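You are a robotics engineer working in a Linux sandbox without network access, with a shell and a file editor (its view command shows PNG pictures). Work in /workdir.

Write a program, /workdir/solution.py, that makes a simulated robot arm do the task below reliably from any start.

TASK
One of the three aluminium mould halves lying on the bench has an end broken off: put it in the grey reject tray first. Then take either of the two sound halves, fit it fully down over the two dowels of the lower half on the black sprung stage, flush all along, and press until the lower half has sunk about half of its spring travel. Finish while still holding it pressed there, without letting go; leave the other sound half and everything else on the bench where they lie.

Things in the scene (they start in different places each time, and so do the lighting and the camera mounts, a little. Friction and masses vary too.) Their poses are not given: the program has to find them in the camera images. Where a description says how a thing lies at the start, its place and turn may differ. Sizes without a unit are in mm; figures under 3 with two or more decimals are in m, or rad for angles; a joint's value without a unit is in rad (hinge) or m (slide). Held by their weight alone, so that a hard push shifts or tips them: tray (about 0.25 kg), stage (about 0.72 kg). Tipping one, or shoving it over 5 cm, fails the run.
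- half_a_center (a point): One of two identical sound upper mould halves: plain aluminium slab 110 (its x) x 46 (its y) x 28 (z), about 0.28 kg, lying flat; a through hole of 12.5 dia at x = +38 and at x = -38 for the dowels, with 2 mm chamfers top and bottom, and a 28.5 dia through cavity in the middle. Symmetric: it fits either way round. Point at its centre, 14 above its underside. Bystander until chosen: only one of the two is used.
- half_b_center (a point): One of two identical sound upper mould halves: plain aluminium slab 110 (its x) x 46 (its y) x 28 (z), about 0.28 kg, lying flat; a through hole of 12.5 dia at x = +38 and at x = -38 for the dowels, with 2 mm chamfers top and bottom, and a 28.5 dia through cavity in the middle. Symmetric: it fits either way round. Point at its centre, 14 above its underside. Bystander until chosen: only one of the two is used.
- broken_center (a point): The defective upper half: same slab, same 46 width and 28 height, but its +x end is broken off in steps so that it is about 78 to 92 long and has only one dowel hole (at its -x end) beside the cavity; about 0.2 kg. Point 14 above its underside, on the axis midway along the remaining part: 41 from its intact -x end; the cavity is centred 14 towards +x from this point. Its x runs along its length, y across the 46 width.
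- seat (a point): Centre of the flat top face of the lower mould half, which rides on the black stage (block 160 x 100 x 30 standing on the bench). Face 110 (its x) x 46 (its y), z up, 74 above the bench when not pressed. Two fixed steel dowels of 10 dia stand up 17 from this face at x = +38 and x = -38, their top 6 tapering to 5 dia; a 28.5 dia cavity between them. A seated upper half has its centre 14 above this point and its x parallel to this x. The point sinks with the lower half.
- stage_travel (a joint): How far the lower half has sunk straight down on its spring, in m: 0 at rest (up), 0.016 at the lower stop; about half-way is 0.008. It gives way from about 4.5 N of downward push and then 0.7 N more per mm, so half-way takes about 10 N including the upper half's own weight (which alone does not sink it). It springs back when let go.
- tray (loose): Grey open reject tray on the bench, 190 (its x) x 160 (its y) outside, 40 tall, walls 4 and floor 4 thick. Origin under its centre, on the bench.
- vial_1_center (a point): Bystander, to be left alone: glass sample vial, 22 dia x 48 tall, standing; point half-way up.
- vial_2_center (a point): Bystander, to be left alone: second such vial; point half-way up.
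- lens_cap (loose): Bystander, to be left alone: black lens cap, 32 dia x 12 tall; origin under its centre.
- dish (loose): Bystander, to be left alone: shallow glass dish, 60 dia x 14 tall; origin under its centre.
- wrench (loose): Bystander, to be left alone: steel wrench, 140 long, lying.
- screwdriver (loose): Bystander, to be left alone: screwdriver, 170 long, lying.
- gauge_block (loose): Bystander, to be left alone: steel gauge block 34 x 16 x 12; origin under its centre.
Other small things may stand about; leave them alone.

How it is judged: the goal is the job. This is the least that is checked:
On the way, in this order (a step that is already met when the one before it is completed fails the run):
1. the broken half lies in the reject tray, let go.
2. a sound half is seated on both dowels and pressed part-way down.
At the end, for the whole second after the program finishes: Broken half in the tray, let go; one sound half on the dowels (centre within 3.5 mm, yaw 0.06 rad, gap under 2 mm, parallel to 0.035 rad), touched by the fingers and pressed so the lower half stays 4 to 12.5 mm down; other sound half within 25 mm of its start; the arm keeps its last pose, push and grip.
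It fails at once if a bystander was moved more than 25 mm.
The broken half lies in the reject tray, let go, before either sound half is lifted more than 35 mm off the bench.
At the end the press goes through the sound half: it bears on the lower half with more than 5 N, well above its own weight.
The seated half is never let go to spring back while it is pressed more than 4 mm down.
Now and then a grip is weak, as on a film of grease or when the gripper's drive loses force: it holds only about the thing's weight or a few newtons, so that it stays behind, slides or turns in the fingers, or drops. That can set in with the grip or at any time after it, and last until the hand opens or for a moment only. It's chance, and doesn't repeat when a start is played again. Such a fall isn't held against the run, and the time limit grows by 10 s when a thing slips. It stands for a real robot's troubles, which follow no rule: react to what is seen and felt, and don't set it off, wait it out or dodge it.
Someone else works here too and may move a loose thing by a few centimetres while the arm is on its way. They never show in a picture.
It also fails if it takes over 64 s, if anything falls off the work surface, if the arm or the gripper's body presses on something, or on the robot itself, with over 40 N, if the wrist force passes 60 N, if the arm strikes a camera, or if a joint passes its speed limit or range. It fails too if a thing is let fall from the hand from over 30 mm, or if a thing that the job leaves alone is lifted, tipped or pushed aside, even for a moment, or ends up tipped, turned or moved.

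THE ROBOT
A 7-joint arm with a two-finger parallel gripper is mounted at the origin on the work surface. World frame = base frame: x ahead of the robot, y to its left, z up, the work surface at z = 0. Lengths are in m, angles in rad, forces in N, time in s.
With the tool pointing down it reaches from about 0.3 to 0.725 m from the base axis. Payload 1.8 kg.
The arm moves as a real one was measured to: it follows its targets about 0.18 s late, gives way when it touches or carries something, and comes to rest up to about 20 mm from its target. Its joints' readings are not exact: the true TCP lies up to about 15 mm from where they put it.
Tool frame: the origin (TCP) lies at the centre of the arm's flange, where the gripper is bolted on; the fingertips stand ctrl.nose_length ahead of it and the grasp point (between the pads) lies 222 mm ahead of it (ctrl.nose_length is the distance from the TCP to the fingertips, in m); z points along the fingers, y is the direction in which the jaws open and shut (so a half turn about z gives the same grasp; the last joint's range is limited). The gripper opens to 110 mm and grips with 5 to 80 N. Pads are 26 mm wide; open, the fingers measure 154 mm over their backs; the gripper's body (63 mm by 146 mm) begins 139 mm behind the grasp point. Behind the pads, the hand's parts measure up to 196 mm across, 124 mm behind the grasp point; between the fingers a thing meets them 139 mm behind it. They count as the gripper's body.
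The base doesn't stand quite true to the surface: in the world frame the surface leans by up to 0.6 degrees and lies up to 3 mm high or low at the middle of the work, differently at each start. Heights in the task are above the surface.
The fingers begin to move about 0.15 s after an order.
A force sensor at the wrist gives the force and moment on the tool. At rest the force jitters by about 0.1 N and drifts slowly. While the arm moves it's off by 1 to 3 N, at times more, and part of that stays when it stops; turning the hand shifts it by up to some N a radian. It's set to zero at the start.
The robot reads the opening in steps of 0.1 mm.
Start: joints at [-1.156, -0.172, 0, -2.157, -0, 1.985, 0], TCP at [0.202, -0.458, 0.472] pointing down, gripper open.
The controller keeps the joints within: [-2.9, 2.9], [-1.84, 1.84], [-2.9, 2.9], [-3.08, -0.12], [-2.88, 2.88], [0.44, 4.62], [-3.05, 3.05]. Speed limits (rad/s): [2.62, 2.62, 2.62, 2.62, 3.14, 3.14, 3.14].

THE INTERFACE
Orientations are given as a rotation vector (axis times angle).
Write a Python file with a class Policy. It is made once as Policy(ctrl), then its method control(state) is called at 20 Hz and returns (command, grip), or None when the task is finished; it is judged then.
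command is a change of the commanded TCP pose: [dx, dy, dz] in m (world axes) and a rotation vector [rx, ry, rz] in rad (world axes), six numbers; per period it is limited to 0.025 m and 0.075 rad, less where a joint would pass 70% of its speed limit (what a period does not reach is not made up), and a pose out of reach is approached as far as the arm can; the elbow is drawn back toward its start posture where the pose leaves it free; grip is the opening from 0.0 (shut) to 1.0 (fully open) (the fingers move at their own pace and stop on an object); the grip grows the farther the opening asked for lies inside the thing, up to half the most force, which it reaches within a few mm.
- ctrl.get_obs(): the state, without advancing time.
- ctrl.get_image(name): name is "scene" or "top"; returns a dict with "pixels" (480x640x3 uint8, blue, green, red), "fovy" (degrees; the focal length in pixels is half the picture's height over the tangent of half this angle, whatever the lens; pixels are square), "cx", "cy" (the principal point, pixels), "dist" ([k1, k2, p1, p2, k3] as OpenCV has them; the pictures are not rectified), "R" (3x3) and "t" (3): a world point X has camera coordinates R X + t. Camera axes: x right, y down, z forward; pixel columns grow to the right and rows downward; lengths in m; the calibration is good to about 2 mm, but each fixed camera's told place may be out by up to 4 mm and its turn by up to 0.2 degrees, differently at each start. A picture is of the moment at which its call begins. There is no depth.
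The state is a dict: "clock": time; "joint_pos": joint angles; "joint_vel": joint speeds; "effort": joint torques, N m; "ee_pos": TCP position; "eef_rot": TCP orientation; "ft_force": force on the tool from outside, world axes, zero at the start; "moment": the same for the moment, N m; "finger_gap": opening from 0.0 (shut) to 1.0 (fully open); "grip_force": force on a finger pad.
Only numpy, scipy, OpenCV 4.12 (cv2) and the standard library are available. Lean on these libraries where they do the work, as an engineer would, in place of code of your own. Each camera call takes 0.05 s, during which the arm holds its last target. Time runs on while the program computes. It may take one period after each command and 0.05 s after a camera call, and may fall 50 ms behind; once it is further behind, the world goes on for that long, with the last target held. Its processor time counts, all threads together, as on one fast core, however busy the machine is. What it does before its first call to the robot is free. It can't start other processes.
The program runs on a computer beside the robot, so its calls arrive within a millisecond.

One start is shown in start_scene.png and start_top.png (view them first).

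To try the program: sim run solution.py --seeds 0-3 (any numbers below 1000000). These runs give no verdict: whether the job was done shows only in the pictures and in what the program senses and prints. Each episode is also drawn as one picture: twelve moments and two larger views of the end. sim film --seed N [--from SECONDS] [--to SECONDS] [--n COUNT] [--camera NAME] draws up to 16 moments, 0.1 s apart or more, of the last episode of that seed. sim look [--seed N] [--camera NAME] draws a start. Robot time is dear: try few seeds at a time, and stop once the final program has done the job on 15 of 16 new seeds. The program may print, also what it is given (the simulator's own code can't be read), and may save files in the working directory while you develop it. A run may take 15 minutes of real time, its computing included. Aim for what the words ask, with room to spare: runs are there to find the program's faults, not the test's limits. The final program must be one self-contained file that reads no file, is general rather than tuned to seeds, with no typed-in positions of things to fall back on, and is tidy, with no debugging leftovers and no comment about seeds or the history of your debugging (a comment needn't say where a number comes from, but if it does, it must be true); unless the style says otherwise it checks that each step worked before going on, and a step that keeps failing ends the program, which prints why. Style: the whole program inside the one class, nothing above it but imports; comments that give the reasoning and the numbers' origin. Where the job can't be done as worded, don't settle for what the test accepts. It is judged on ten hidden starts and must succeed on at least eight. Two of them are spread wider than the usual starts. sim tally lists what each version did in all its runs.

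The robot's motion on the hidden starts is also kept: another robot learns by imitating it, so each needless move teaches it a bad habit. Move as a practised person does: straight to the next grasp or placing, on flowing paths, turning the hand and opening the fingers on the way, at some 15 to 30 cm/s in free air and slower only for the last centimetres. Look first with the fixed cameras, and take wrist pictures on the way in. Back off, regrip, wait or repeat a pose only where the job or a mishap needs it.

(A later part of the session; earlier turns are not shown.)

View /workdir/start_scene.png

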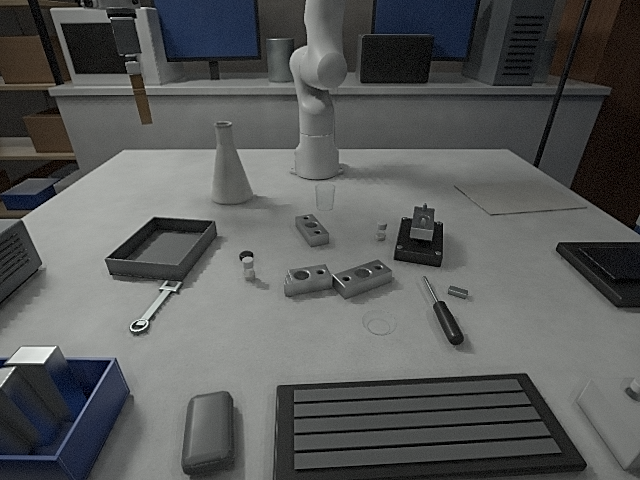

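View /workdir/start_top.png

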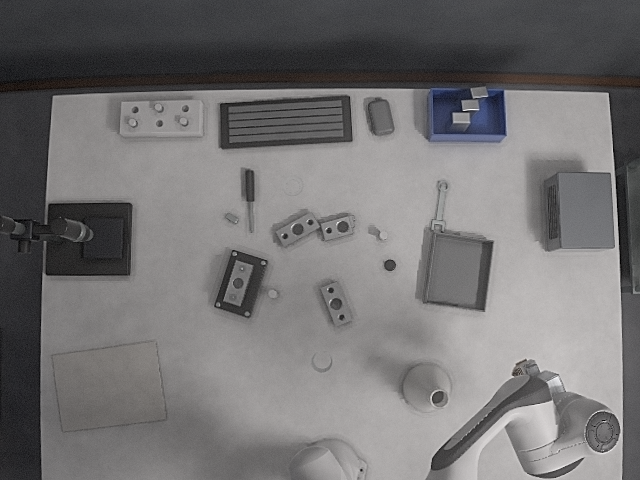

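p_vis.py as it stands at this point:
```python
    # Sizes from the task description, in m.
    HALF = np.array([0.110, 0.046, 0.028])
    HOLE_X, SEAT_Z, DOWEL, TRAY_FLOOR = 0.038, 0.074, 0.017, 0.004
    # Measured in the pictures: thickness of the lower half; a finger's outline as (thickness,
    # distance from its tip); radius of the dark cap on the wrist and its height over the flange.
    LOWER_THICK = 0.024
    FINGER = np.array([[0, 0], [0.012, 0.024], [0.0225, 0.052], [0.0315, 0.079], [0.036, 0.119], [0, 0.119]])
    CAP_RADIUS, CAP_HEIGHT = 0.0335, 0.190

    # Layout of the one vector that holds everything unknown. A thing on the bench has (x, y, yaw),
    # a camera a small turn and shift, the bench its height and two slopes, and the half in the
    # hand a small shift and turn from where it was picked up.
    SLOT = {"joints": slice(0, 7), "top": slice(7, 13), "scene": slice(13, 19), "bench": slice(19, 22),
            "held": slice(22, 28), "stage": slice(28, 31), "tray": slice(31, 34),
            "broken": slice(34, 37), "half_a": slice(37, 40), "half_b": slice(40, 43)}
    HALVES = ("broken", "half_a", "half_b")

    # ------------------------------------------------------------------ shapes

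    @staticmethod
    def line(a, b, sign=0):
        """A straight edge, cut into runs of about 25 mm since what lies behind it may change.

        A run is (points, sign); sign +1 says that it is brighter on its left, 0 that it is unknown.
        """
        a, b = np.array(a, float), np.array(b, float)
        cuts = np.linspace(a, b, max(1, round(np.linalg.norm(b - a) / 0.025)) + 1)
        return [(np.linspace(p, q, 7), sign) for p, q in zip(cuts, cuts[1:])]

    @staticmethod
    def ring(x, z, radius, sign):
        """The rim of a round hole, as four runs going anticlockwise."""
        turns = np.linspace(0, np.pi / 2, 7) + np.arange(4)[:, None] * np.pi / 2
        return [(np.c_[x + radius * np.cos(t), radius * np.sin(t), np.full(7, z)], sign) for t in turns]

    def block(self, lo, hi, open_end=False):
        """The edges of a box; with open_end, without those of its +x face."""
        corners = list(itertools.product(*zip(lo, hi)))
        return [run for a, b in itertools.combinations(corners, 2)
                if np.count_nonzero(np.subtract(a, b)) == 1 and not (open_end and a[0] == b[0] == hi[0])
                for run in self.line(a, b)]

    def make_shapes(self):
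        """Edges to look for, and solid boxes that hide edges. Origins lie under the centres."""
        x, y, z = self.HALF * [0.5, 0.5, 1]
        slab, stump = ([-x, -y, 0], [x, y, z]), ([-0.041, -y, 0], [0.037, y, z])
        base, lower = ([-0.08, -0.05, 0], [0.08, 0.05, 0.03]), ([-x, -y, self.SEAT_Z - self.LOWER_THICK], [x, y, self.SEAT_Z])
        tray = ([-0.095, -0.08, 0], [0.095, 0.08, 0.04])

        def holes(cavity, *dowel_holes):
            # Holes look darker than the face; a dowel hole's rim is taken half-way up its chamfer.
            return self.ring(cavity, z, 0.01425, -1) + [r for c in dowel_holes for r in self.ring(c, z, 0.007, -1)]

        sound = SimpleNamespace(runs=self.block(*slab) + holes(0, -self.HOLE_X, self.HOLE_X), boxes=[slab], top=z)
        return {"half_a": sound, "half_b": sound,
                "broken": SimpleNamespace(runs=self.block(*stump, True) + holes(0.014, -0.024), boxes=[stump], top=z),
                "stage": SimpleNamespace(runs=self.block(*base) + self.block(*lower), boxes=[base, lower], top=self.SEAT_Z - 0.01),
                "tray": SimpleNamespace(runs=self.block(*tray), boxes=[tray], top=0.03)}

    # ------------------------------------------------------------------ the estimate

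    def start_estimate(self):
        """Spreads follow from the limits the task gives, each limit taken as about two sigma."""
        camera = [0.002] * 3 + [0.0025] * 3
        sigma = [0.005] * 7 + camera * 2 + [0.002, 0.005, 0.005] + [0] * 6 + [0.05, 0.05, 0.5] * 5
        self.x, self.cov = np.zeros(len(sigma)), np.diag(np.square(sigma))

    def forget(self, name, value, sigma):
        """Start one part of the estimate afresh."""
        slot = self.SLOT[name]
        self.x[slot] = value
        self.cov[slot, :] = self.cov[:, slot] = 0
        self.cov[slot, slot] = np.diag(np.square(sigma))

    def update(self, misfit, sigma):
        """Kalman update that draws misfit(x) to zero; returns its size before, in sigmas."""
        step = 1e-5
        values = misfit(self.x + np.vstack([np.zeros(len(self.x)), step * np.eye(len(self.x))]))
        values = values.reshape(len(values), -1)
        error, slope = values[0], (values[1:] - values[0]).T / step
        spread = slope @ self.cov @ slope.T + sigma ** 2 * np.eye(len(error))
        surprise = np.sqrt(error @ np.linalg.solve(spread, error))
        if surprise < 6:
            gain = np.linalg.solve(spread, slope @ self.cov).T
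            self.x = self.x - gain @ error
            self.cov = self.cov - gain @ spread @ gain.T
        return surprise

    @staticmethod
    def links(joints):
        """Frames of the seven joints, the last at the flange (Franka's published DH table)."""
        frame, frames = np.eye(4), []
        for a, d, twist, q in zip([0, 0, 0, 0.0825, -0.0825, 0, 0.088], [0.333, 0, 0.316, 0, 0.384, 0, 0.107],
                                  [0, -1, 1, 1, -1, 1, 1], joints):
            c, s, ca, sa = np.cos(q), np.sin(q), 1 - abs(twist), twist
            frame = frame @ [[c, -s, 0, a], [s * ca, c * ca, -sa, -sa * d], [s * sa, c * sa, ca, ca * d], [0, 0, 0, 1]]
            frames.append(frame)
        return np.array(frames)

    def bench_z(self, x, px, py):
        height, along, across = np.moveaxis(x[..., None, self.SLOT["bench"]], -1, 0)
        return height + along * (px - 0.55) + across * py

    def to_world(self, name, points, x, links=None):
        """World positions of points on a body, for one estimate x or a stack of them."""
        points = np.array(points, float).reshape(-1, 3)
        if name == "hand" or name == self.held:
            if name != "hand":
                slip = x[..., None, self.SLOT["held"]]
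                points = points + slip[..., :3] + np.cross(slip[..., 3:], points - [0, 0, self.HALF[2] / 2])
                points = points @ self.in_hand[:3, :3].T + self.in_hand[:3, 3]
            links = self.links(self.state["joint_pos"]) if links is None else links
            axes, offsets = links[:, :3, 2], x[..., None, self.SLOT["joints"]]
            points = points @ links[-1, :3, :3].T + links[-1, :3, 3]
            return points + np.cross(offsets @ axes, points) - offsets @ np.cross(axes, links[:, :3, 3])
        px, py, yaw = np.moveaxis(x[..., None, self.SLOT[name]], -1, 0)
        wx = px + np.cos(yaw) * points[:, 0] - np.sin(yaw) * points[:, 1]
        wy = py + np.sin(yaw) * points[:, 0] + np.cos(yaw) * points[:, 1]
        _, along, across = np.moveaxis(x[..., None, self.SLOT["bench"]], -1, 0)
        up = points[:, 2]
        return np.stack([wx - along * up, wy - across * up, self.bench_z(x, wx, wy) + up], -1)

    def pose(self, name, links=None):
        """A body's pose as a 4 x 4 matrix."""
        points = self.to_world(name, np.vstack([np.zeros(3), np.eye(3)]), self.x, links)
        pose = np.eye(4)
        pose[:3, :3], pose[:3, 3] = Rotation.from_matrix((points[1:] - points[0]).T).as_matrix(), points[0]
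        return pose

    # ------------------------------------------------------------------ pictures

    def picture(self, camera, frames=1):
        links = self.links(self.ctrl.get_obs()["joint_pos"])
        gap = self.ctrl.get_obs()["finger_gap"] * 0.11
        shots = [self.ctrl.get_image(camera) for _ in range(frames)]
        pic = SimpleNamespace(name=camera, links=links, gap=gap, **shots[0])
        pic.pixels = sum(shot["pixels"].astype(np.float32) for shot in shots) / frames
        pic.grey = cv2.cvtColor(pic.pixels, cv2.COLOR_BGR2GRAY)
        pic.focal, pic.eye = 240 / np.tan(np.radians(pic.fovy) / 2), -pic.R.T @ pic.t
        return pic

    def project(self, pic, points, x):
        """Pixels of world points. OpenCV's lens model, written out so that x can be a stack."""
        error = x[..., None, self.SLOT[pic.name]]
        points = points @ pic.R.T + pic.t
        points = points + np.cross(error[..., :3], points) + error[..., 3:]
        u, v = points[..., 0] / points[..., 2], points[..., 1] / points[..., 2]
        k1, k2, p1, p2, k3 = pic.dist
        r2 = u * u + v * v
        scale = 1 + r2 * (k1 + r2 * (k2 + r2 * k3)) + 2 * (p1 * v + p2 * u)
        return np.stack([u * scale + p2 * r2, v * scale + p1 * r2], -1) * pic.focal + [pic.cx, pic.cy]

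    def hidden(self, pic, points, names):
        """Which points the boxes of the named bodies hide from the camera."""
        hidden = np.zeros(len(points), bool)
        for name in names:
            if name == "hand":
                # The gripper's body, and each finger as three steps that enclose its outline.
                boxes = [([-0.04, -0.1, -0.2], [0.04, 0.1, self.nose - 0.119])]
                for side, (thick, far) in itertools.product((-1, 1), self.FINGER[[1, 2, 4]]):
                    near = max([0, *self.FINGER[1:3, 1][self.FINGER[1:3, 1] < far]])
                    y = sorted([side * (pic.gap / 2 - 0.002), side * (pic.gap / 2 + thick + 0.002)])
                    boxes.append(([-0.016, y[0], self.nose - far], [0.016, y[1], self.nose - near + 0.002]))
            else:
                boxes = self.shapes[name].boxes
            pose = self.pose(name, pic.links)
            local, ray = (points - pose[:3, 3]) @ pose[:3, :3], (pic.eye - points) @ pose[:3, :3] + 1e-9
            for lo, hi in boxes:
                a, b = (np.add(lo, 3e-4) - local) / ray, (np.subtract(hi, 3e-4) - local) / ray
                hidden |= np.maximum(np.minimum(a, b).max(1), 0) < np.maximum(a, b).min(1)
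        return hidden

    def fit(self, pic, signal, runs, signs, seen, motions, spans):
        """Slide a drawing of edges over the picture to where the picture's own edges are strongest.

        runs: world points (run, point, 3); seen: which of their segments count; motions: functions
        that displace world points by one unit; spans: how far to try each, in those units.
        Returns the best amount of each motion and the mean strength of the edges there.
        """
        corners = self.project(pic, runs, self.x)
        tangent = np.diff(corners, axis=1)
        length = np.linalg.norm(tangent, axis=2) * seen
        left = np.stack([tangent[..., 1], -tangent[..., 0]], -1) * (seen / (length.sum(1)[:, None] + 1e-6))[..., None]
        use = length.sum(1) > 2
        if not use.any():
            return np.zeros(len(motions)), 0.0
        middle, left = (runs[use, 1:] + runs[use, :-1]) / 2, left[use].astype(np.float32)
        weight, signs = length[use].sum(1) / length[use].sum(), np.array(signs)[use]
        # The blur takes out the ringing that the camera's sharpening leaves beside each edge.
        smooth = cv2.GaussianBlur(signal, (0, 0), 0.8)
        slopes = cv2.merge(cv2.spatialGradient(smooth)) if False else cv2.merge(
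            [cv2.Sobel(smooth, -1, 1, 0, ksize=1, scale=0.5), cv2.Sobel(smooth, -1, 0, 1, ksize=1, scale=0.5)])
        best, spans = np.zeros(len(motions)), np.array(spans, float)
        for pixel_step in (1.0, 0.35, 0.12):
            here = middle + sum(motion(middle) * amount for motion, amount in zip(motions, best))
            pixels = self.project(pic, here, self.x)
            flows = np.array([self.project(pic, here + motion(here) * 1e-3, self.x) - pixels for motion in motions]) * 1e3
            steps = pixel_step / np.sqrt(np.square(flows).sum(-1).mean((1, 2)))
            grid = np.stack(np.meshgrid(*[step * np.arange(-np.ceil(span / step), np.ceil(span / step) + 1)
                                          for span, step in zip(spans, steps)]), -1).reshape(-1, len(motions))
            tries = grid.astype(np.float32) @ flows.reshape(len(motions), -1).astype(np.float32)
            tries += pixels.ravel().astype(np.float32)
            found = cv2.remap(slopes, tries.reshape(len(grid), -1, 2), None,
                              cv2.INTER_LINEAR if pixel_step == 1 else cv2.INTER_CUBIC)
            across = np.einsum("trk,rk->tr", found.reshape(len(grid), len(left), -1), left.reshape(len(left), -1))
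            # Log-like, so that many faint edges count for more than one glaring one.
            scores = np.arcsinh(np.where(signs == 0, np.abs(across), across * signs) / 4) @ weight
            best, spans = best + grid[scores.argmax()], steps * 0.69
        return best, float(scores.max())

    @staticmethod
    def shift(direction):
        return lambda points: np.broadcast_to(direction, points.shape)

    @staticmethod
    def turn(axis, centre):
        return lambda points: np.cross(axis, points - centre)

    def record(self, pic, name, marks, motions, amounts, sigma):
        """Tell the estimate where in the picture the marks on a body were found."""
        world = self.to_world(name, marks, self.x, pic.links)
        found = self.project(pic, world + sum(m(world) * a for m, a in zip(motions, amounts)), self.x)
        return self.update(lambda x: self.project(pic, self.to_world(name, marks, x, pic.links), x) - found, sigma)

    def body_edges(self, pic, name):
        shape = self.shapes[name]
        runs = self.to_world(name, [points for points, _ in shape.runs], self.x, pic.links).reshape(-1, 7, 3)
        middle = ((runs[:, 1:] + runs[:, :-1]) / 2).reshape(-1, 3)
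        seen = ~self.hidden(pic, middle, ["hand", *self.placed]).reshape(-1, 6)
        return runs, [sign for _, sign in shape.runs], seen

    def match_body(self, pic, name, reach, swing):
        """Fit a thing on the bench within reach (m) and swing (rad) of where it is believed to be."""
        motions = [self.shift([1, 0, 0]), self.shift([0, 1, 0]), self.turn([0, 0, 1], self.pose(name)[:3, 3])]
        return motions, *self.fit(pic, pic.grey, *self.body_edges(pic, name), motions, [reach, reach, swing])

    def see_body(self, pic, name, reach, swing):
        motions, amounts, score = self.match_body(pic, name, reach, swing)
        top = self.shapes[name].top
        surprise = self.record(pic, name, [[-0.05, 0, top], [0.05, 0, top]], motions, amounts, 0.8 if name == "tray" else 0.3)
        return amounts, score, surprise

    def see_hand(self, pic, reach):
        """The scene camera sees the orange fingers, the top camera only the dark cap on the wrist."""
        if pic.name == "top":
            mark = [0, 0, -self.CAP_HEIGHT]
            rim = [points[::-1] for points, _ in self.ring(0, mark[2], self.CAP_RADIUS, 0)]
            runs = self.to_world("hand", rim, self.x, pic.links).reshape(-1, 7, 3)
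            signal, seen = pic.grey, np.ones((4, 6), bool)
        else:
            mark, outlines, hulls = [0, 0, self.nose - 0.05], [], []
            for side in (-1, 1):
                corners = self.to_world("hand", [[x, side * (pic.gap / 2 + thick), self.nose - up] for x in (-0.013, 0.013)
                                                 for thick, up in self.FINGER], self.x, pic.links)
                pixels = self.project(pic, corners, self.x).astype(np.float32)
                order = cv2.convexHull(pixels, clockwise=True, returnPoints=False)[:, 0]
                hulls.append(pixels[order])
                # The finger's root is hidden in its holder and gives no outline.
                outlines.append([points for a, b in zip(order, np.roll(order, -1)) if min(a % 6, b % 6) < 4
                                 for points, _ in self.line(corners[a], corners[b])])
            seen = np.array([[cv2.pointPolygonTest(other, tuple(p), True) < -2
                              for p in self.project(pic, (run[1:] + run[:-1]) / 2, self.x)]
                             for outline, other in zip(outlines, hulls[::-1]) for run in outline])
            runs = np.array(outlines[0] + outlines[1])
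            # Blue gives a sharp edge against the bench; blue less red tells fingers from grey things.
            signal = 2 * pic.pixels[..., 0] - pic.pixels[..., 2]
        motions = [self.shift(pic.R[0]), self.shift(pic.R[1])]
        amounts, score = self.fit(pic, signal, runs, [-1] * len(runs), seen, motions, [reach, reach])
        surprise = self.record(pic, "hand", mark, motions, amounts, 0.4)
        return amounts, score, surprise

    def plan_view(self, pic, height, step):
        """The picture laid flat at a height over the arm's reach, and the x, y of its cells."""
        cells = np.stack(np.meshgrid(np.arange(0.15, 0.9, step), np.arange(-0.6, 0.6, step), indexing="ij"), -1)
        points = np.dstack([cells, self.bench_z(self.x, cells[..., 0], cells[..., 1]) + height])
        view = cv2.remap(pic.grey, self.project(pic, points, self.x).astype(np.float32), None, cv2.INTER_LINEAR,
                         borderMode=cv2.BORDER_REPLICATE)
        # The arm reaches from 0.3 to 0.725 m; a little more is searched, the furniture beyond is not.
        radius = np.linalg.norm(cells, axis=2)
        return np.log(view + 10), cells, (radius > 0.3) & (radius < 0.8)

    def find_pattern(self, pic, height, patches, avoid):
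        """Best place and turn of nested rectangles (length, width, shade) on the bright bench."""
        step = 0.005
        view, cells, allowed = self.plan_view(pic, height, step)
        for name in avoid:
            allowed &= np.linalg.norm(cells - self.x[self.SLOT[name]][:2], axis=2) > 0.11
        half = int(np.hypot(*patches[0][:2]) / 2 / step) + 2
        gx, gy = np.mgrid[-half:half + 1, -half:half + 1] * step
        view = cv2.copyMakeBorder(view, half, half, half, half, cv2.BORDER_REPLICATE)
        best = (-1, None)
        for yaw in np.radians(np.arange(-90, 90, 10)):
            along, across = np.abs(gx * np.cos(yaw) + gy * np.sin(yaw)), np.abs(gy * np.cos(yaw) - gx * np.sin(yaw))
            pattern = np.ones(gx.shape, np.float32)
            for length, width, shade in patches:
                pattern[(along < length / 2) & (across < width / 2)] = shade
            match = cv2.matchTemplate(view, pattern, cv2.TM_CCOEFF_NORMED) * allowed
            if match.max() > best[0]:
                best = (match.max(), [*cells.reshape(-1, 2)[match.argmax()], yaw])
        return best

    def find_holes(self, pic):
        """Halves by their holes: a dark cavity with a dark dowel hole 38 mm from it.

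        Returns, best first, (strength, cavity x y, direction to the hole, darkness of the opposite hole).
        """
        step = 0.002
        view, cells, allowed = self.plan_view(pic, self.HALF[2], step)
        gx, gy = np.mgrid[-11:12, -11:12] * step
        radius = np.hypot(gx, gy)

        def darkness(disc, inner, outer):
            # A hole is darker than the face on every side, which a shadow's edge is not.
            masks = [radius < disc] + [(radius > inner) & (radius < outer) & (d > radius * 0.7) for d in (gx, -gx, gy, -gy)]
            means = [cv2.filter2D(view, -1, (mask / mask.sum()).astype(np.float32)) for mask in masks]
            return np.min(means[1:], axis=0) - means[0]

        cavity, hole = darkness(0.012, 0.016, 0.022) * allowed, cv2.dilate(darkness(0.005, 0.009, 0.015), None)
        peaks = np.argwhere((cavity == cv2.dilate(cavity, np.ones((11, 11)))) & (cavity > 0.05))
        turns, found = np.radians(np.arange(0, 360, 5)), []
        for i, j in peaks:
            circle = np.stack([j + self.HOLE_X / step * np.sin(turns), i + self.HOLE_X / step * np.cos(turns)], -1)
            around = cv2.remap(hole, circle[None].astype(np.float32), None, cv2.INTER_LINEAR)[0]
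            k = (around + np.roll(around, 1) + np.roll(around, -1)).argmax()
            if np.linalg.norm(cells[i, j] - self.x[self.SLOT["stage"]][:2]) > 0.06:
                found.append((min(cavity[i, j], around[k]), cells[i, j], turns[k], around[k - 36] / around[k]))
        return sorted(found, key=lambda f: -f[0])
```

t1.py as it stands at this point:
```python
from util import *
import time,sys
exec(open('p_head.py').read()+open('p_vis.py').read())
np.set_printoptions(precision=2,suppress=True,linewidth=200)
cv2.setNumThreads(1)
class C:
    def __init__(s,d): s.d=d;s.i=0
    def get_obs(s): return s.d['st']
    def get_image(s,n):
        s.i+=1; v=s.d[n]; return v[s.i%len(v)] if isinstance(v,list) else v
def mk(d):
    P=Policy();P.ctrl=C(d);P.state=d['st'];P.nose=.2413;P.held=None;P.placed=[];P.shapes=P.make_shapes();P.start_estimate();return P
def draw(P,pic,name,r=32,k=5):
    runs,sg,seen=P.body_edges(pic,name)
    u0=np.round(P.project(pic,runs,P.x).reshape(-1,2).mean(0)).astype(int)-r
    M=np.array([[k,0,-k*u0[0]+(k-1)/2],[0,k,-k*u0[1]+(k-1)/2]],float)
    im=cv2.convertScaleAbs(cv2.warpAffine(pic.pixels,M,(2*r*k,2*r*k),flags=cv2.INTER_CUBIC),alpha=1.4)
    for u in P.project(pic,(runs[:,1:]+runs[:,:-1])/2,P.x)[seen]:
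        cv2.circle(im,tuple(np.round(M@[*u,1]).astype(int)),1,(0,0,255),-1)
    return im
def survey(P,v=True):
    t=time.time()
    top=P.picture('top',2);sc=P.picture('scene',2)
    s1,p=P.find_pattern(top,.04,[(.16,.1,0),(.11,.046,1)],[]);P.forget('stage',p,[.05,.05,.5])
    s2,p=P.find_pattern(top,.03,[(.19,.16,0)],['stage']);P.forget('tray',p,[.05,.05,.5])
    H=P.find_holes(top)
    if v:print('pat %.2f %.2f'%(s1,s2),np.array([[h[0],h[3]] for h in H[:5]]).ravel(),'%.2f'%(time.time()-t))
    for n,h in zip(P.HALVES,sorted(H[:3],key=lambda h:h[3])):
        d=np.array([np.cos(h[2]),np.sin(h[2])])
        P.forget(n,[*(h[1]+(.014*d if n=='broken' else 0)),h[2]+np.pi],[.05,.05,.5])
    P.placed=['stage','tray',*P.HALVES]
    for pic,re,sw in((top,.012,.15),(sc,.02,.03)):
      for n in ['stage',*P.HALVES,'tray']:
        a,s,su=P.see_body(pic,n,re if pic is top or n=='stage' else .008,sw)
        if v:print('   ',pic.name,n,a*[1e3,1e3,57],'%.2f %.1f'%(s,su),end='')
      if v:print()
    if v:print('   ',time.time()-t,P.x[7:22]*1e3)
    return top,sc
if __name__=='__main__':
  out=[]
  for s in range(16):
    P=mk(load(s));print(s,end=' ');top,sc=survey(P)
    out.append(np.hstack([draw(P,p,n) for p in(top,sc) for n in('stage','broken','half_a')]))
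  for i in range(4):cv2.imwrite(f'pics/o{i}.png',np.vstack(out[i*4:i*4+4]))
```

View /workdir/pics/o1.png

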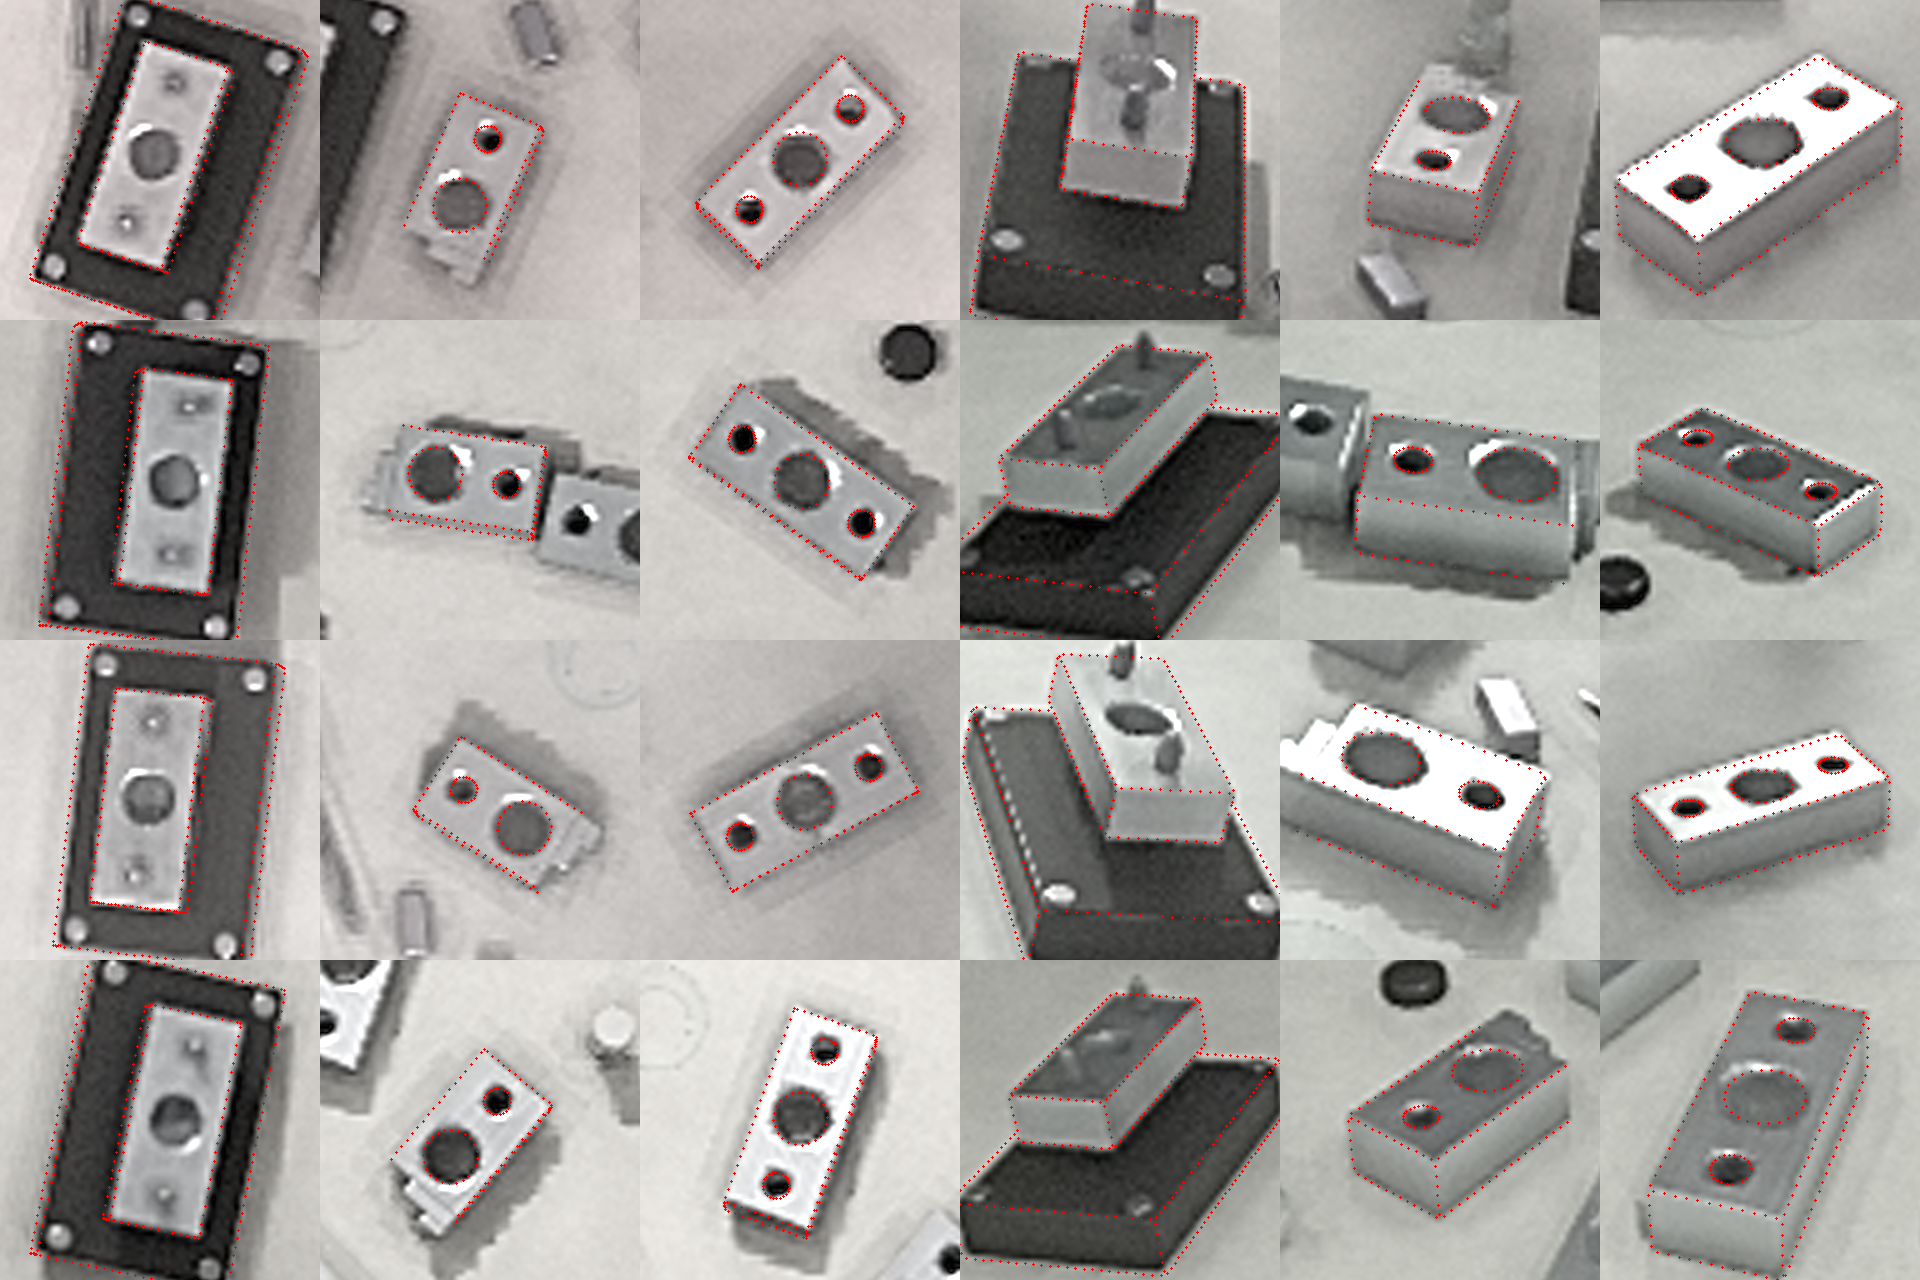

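```bash
cd /workdir; cat > t2.py <<'E'
from t1 import *
import collections
# per-edge vertical residual in the scene camera after an individual fit
acc=collections.defaultdict(list)
for s in range(16):
    P=mk(load(s));top,sc=survey(P,False)
    for n in('stage','half_a','half_b'):
        m,a,_=P.match_body(sc,n,.006,.02)
        runs,sg,seen=P.body_edges(sc,n); runs=runs+sum(f(runs)*k for f,k in zip(m,a))
        g=cv2.GaussianBlur(sc.grey,(0,0),.6); c=runs.reshape(-1,3).mean(0)
        for r,se,(loc,si) in zip(runs,seen,P.shapes[n].runs):
            if se.sum()<4: continue
            u=P.project(sc,r,P.x); t=np.diff(u,axis=0); t/=np.linalg.norm(t,axis=1)[:,None]; nn=np.c_[t[:,1],-t[:,0]]
            if abs(nn[:,1].mean())<.6: continue
            nn*=np.sign(nn[:,1].mean()); mid=(u[1:]+u[:-1])/2
            o=np.arange(-2.5,2.6,.1)
            pr=cv2.remap(g,(mid[se][:,None]+nn[se][:,None]*o[:,None]).astype(np.float32),None,cv2.INTER_CUBIC).mean(0)
            d=np.abs(pr[10:]-pr[:-10]); k=d.argmax()
            if d[k]>6 and 0<k<len(d)-1: acc[(n[:4],round(loc[:,2].mean(),3),'near' if r[:,0].mean()>c[0] else 'far',si)].append((o[k+5],d[k]))
for k in sorted(acc): v=np.array(acc[k]);print(k,len(v),'%.2f +- %.2f  g %.0f'%(np.median(v[:,0]),v[:,0].std(),v[:,1].mean()))
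log,ims=pickle.load(open('data/exp1.pkl','rb'))
P=mk(ims[0]);survey(P,False)
for f in ims:
    P.ctrl=C(f);P.state=f['st']
    for c in('scene','top'):
        t=time.time();a,s,su=P.see_hand(P.picture(c),.02);print(c,a*1e3,'%.2f %.1f %.3f'%(s,su,time.time()-t),end='   ')
    print((P.pose('hand')@[0,0,.24,1]-P.links(f['st']['joint_pos'])[-1]@[0,0,.24,1])[:3]*1e3,P.x[:7]*1e3)
E
OMP_NUM_THREADS=1 python3 t2.py
```

```text
('half', np.float64(0.0), 'far', 0) 11 0.00 +- 1.11  g 15
('half', np.float64(0.0), 'near', 0) 108 -0.10 +- 0.51  g 19
('half', np.float64(0.028), 'far', -1) 113 0.10 +- 0.36  g 53
('half', np.float64(0.028), 'far', 0) 139 -0.30 +- 0.46  g 36
('half', np.float64(0.028), 'near', -1) 116 0.20 +- 0.47  g 52
('half', np.float64(0.028), 'near', 0) 130 -0.45 +- 0.51  g 37
('stag', np.float64(0.0), 'far', 0) 3 -0.40 +- 0.05  g 42
('stag', np.float64(0.0), 'near', 0) 64 -0.50 +- 0.25  g 40
('stag', np.float64(0.03), 'far', 0) 35 0.90 +- 0.67  g 33
('stag', np.float64(0.03), 'near', 0) 63 -0.60 +- 0.93  g 19
('stag', np.float64(0.05), 'far', 0) 8 0.65 +- 0.22  g 36
('stag', np.float64(0.05), 'near', 0) 40 0.50 +- 0.22  g 50
('stag', np.float64(0.074), 'far', 0) 50 0.55 +- 0.40  g 28
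('stag', np.float64(0.074), 'near', 0) 49 -0.10 +- 0.36  g 30
scene [ -4.45 -19.51] 1.30 4.7 0.014   top [ -7.38 -14.83] 2.25 3.7 0.007   [ 8.34 -2.79 12.83] [  7.26 -15.78   8.44  10.46  -4.09  -0.51   0.  ]
scene [ 8.79 19.16] 2.38 14.1 0.013   top [2.97 3.9 ] 3.01 3.8 0.008   [ 7.8   0.69 11.77] [  1.92 -16.01   9.32   5.23  -4.38   1.03   0.  ]
scene [11.09 19.43] 2.69 14.7 0.014   top [0.   1.81] 2.99 1.9 0.008   [ 8.24  1.14 11.2 ] [  1.37 -15.75  10.17   3.84  -4.59   1.76   0.  ]
scene [ 5.75 17.76] 2.72 12.3 0.013   top [3.29 0.43] 3.19 3.0 0.008   [6.22 2.76 9.67] [  0.89 -15.99   7.92   1.09  -4.23   2.79   0.  ]
scene [ 7.36 14.23] 2.55 10.5 0.013   top [0.99 0.65] 3.11 1.3 0.007   [5.85 2.83 9.49] [  0.98 -16.39   7.58   0.07  -4.19   3.01  -0.  ]
scene [ 4.79 10.13] 2.19 7.1 0.011   top [1.64 0.22] 3.09 1.8 0.007   [4.9  3.28 8.99] [  1.14 -16.52   6.78  -0.99  -4.18   3.43  -0.  ]
scene [ 4.5  11.48] 2.81 7.2 0.013   top [1.   0.23] 3.05 1.1 0.007   [ 3.77  5.36 10.35] [  0.34 -16.68   7.41  -1.62  -4.45   3.46  -0.  ]
scene [ 4.81 14.34] 2.70 9.4 0.014   top [ 0.22 -1.43] 3.12 1.6 0.008   [4.08 3.54 7.44] [  0.45 -15.01   6.61  -0.64  -4.34   3.61  -0.  ]
scene [-0.49 13.85] 2.65 7.1 0.012   top [ 1.88 -2.03] 2.69 2.8 0.006   [1.92 4.02 7.48] [  0.55 -12.7    5.12  -1.21  -5.     5.16  -0.  ]
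scene [ 0.   13.03] 2.66 6.9 0.011   top [ 1.   -1.18] 2.62 1.7 0.006   [1.98 3.76 7.03] [  0.51 -11.99   4.63  -1.54  -5.26   5.71  -0.  ]
scene [ 0.   13.02] 2.61 6.9 0.011   top [ 0.66 -0.64] 2.57 1.1 0.006   [1.95 3.66 6.85] [  0.48 -11.76   4.43  -1.75  -5.41   5.92  -0.  ]
scene [ 0.25 12.82] 2.66 6.8 0.011   top [ 0.66 -0.22] 2.54 0.8 0.007   [1.96 3.61 6.74] [  0.5  -11.75   4.32  -1.92  -5.52   5.97  -0.  ]
scene [ 2.77 12.89] 2.44 7.5 0.012   top [-0.22 -0.22] 3.01 0.4 0.007   [2.59 3.28 7.09] [  0.53 -11.78   4.27  -1.96  -5.48   6.03  -0.  ]
```

```bash
cd /workdir; python3 - <<'E'
s=open('p_vis.py').read()
s=s.replace("""        pic.pixels = sum(shot["pixels"].astype(np.float32) for shot in shots) / frames
""","""        # Undo the gamma: the lens blurs light, so only then does an edge lie half-way up its slope.
        light = (np.arange(256, dtype=np.float32) / 128) ** GAM * 128 / GAM
        pic.pixels = sum(cv2.LUT(shot["pixels"], light) for shot in shots) / frames
""").replace("cv2.merge(cv2.spatialGradient(smooth)) if False else ","")
open('p_vis.py','w').write(s)
s=open('t1.py').read()
s=s.replace("import time,sys","import time,sys,os\nGAM=float(os.environ.get('GAM',2.2))").replace("cv2.warpAffine(pic.pixels,","cv2.warpAffine((pic.pixels*GAM/128)**(1/GAM)*128,")
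open('t1.py','w').write(s)
E
for g in 2.2 3; do GAM=$g OMP_NUM_THREADS=1 python3 t2.py | head -14|grep '^('; GAM=$g python3 t1.py | grep -o 'scene broken.*scene half_b' ; done
```

```text
('half', np.float64(0.0), 'far', 0) 7 -0.10 +- 0.14  g 14
('half', np.float64(0.0), 'near', 0) 89 -0.10 +- 0.43  g 15
('half', np.float64(0.028), 'far', -1) 111 0.10 +- 0.38  g 46
('half', np.float64(0.028), 'far', 0) 141 -0.30 +- 0.53  g 37
('half', np.float64(0.028), 'near', -1) 106 0.20 +- 0.56  g 46
('half', np.float64(0.028), 'near', 0) 124 -0.50 +- 0.53  g 42
('stag', np.float64(0.0), 'far', 0) 6 -0.35 +- 0.15  g 21
('stag', np.float64(0.0), 'near', 0) 64 -0.50 +- 0.51  g 17
('stag', np.float64(0.03), 'far', 0) 26 0.80 +- 0.51  g 29
('stag', np.float64(0.03), 'near', 0) 29 -0.90 +- 1.03  g 17
('stag', np.float64(0.05), 'far', 0) 7 0.20 +- 0.27  g 19
('stag', np.float64(0.05), 'near', 0) 40 0.20 +- 0.34  g 24
('stag', np.float64(0.074), 'far', 0) 49 0.40 +- 0.28  g 22
('stag', np.float64(0.074), 'near', 0) 49 -0.10 +- 0.46  g 22
scene broken [-2.64  0.87  0.47] 1.51 0.9    scene half_a [ 0.   -2.53  0.53] 1.51 2.9    scene half_b
scene broken [ 7.82 -0.97  3.62] 1.95 4.7    scene half_a [-1.88 -1.11  0.78] 1.97 1.8    scene half_b
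scene broken [8.21 3.35 1.1 ] 1.52 3.2    scene half_a [ 0.4  -0.24  0.  ] 1.52 0.4    scene half_b
scene broken [ 0.42 -2.85  0.  ] 1.78 1.4    scene half_a [5.3  0.   1.68] 1.50 3.5    scene half_b
scene broken [ 0.86 -1.9   0.  ] 1.69 1.6    scene half_a [-0.69 -0.46  0.  ] 2.68 0.6    scene half_b
scene broken [-1.25  1.61  0.  ] 1.40 1.0    scene half_a [ 2.04 -0.82  0.48] 1.58 1.7    scene half_b
scene broken [ 2.55 -1.19  3.03] 2.67 3.3    scene half_a [-0.97 -1.78  0.52] 2.40 1.6    scene half_b
scene broken [ 0.   -1.95  0.48] 1.61 1.5    scene half_a [-3.41  1.13  0.3 ] 1.46 2.8    scene half_b
scene broken [ 5.28  0.49 -1.33] 1.04 2.7    scene half_a [-0.55  0.88  0.  ] 1.52 0.9    scene half_b
scene broken [ 2.22 -3.87  0.8 ] 1.44 2.6    scene half_a [-2.44 -1.4   0.94] 1.68 1.9    scene half_b
scene broken [ 2.14 -1.45  0.  ] 1.53 1.4    scene half_a [0.   0.   0.54] 1.33 0.5    scene half_b
scene broken [ 5.02 -3.32 -1.5 ] 2.84 2.8    scene half_a [ 0.    1.29 -2.64] 2.24 2.6    scene half_b
scene broken [-1.55  0.   -1.07] 1.26 1.1    scene half_a [ 1.13  1.47 -0.38] 1.73 1.3    scene half_b
scene broken [ 2.06 -4.99  0.  ] 1.84 3.1    scene half_a [-3.12 -0.3   0.67] 1.86 1.5    scene half_b
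scene broken [ 1.37 -0.96  0.56] 1.54 0.9    scene half_a [-1.08  0.    0.33] 1.48 0.9    scene half_b
scene broken [ 5.78 -0.69  0.  ] 1.90 2.2    scene half_a [3.71 0.28 0.  ] 1.68 2.5    scene half_b
('half', np.float64(0.0), 'far', 0) 5 0.00 +- 0.17  g 12
('half', np.float64(0.0), 'near', 0) 79 -0.20 +- 0.39  g 13
('half', np.float64(0.028), 'far', -1) 107 0.10 +- 0.39  g 51
('half', np.float64(0.028), 'far', 0) 142 -0.30 +- 0.57  g 41
('half', np.float64(0.028), 'near', -1) 96 0.25 +- 0.72  g 56
('half', np.float64(0.028), 'near', 0) 124 -0.40 +- 0.55  g 48
('stag', np.float64(0.0), 'far', 0) 6 -0.40 +- 0.21  g 15
('stag', np.float64(0.0), 'near', 0) 48 -0.50 +- 0.72  g 14
('stag', np.float64(0.03), 'far', 0) 26 0.70 +- 0.54  g 25
('stag', np.float64(0.03), 'near', 0) 21 -0.90 +- 1.02  g 16
('stag', np.float64(0.05), 'far', 0) 6 0.05 +- 0.15  g 15
('stag', np.float64(0.05), 'near', 0) 40 0.10 +- 0.32  g 17
('stag', np.float64(0.074), 'far', 0) 49 0.30 +- 0.31  g 19
('stag', np.float64(0.074), 'near', 0) 48 -0.10 +- 0.44  g 20
scene broken [-2.03  0.22  0.95] 1.46 1.2    scene half_a [ 0.   -2.78  0.53] 1.36 3.1    scene half_b
scene broken [ 7.81 -0.97  3.62] 1.90 4.7    scene half_a [-1.6  -0.97  0.74] 1.95 1.6    scene half_b
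scene broken [8.21 3.13 0.71] 1.36 2.9    scene half_a [0.4 0.  0.4] 1.41 0.6    scene half_b
scene broken [ 0.42 -3.11  0.  ] 1.58 1.5    scene half_a [6.39 0.29 0.42] 1.40 3.7    scene half_b
scene broken [ 0.89 -2.42  0.  ] 1.60 2.1    scene half_a [-1.05 -0.23  0.  ] 2.79 0.7    scene half_b
scene broken [-1.41  1.61  0.  ] 1.25 1.1    scene half_a [ 0.67  1.03 -0.41] 1.21 1.4    scene half_b
scene broken [ 2.27 -1.61  3.44] 2.78 3.7    scene half_a [-1.48 -1.78  0.  ] 2.42 1.6    scene half_b
scene broken [-0.38 -2.18  0.48] 1.44 1.6    scene half_a [-2.52  1.14  0.86] 1.50 1.9    scene half_b
scene broken [ 4.85  0.   -1.33] 0.93 2.5    scene half_a [-1.16  0.85  0.  ] 1.39 1.1    scene half_b
scene broken [-0.88 -3.86  0.82] 1.28 2.1    scene half_a [-3.58 -2.38  3.77] 1.57 4.0    scene half_b
scene broken [ 2.14 -1.69  0.  ] 1.46 1.6    scene half_a [0.   0.26 0.54] 1.21 0.5    scene half_b
scene broken [ 5.52 -3.61 -1.44] 2.96 2.9    scene half_a [-0.56  1.58 -2.65] 2.31 2.8    scene half_b
scene broken [-2.12  0.   -0.57] 1.15 1.1    scene half_a [6.29 0.   0.  ] 1.20 3.1    scene half_b
scene broken [ 1.68 -4.99  0.  ] 1.72 3.0    scene half_a [-3.11 -0.57  0.67] 1.70 1.6    scene half_b
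scene broken [ 1.16 -0.86  0.56] 1.37 0.9    scene half_a [-1.08  0.    0.33] 1.35 0.9    scene half_b
scene broken [ 5.39 -1.14  0.  ] 1.73 2.0    scene half_a [3.71 0.28 0.  ] 1.45 2.5    scene half_b
<string>:337: RuntimeWarning: invalid value encountered in scalar divide
<string>:337: RuntimeWarning: invalid value encountered in scalar divide
```

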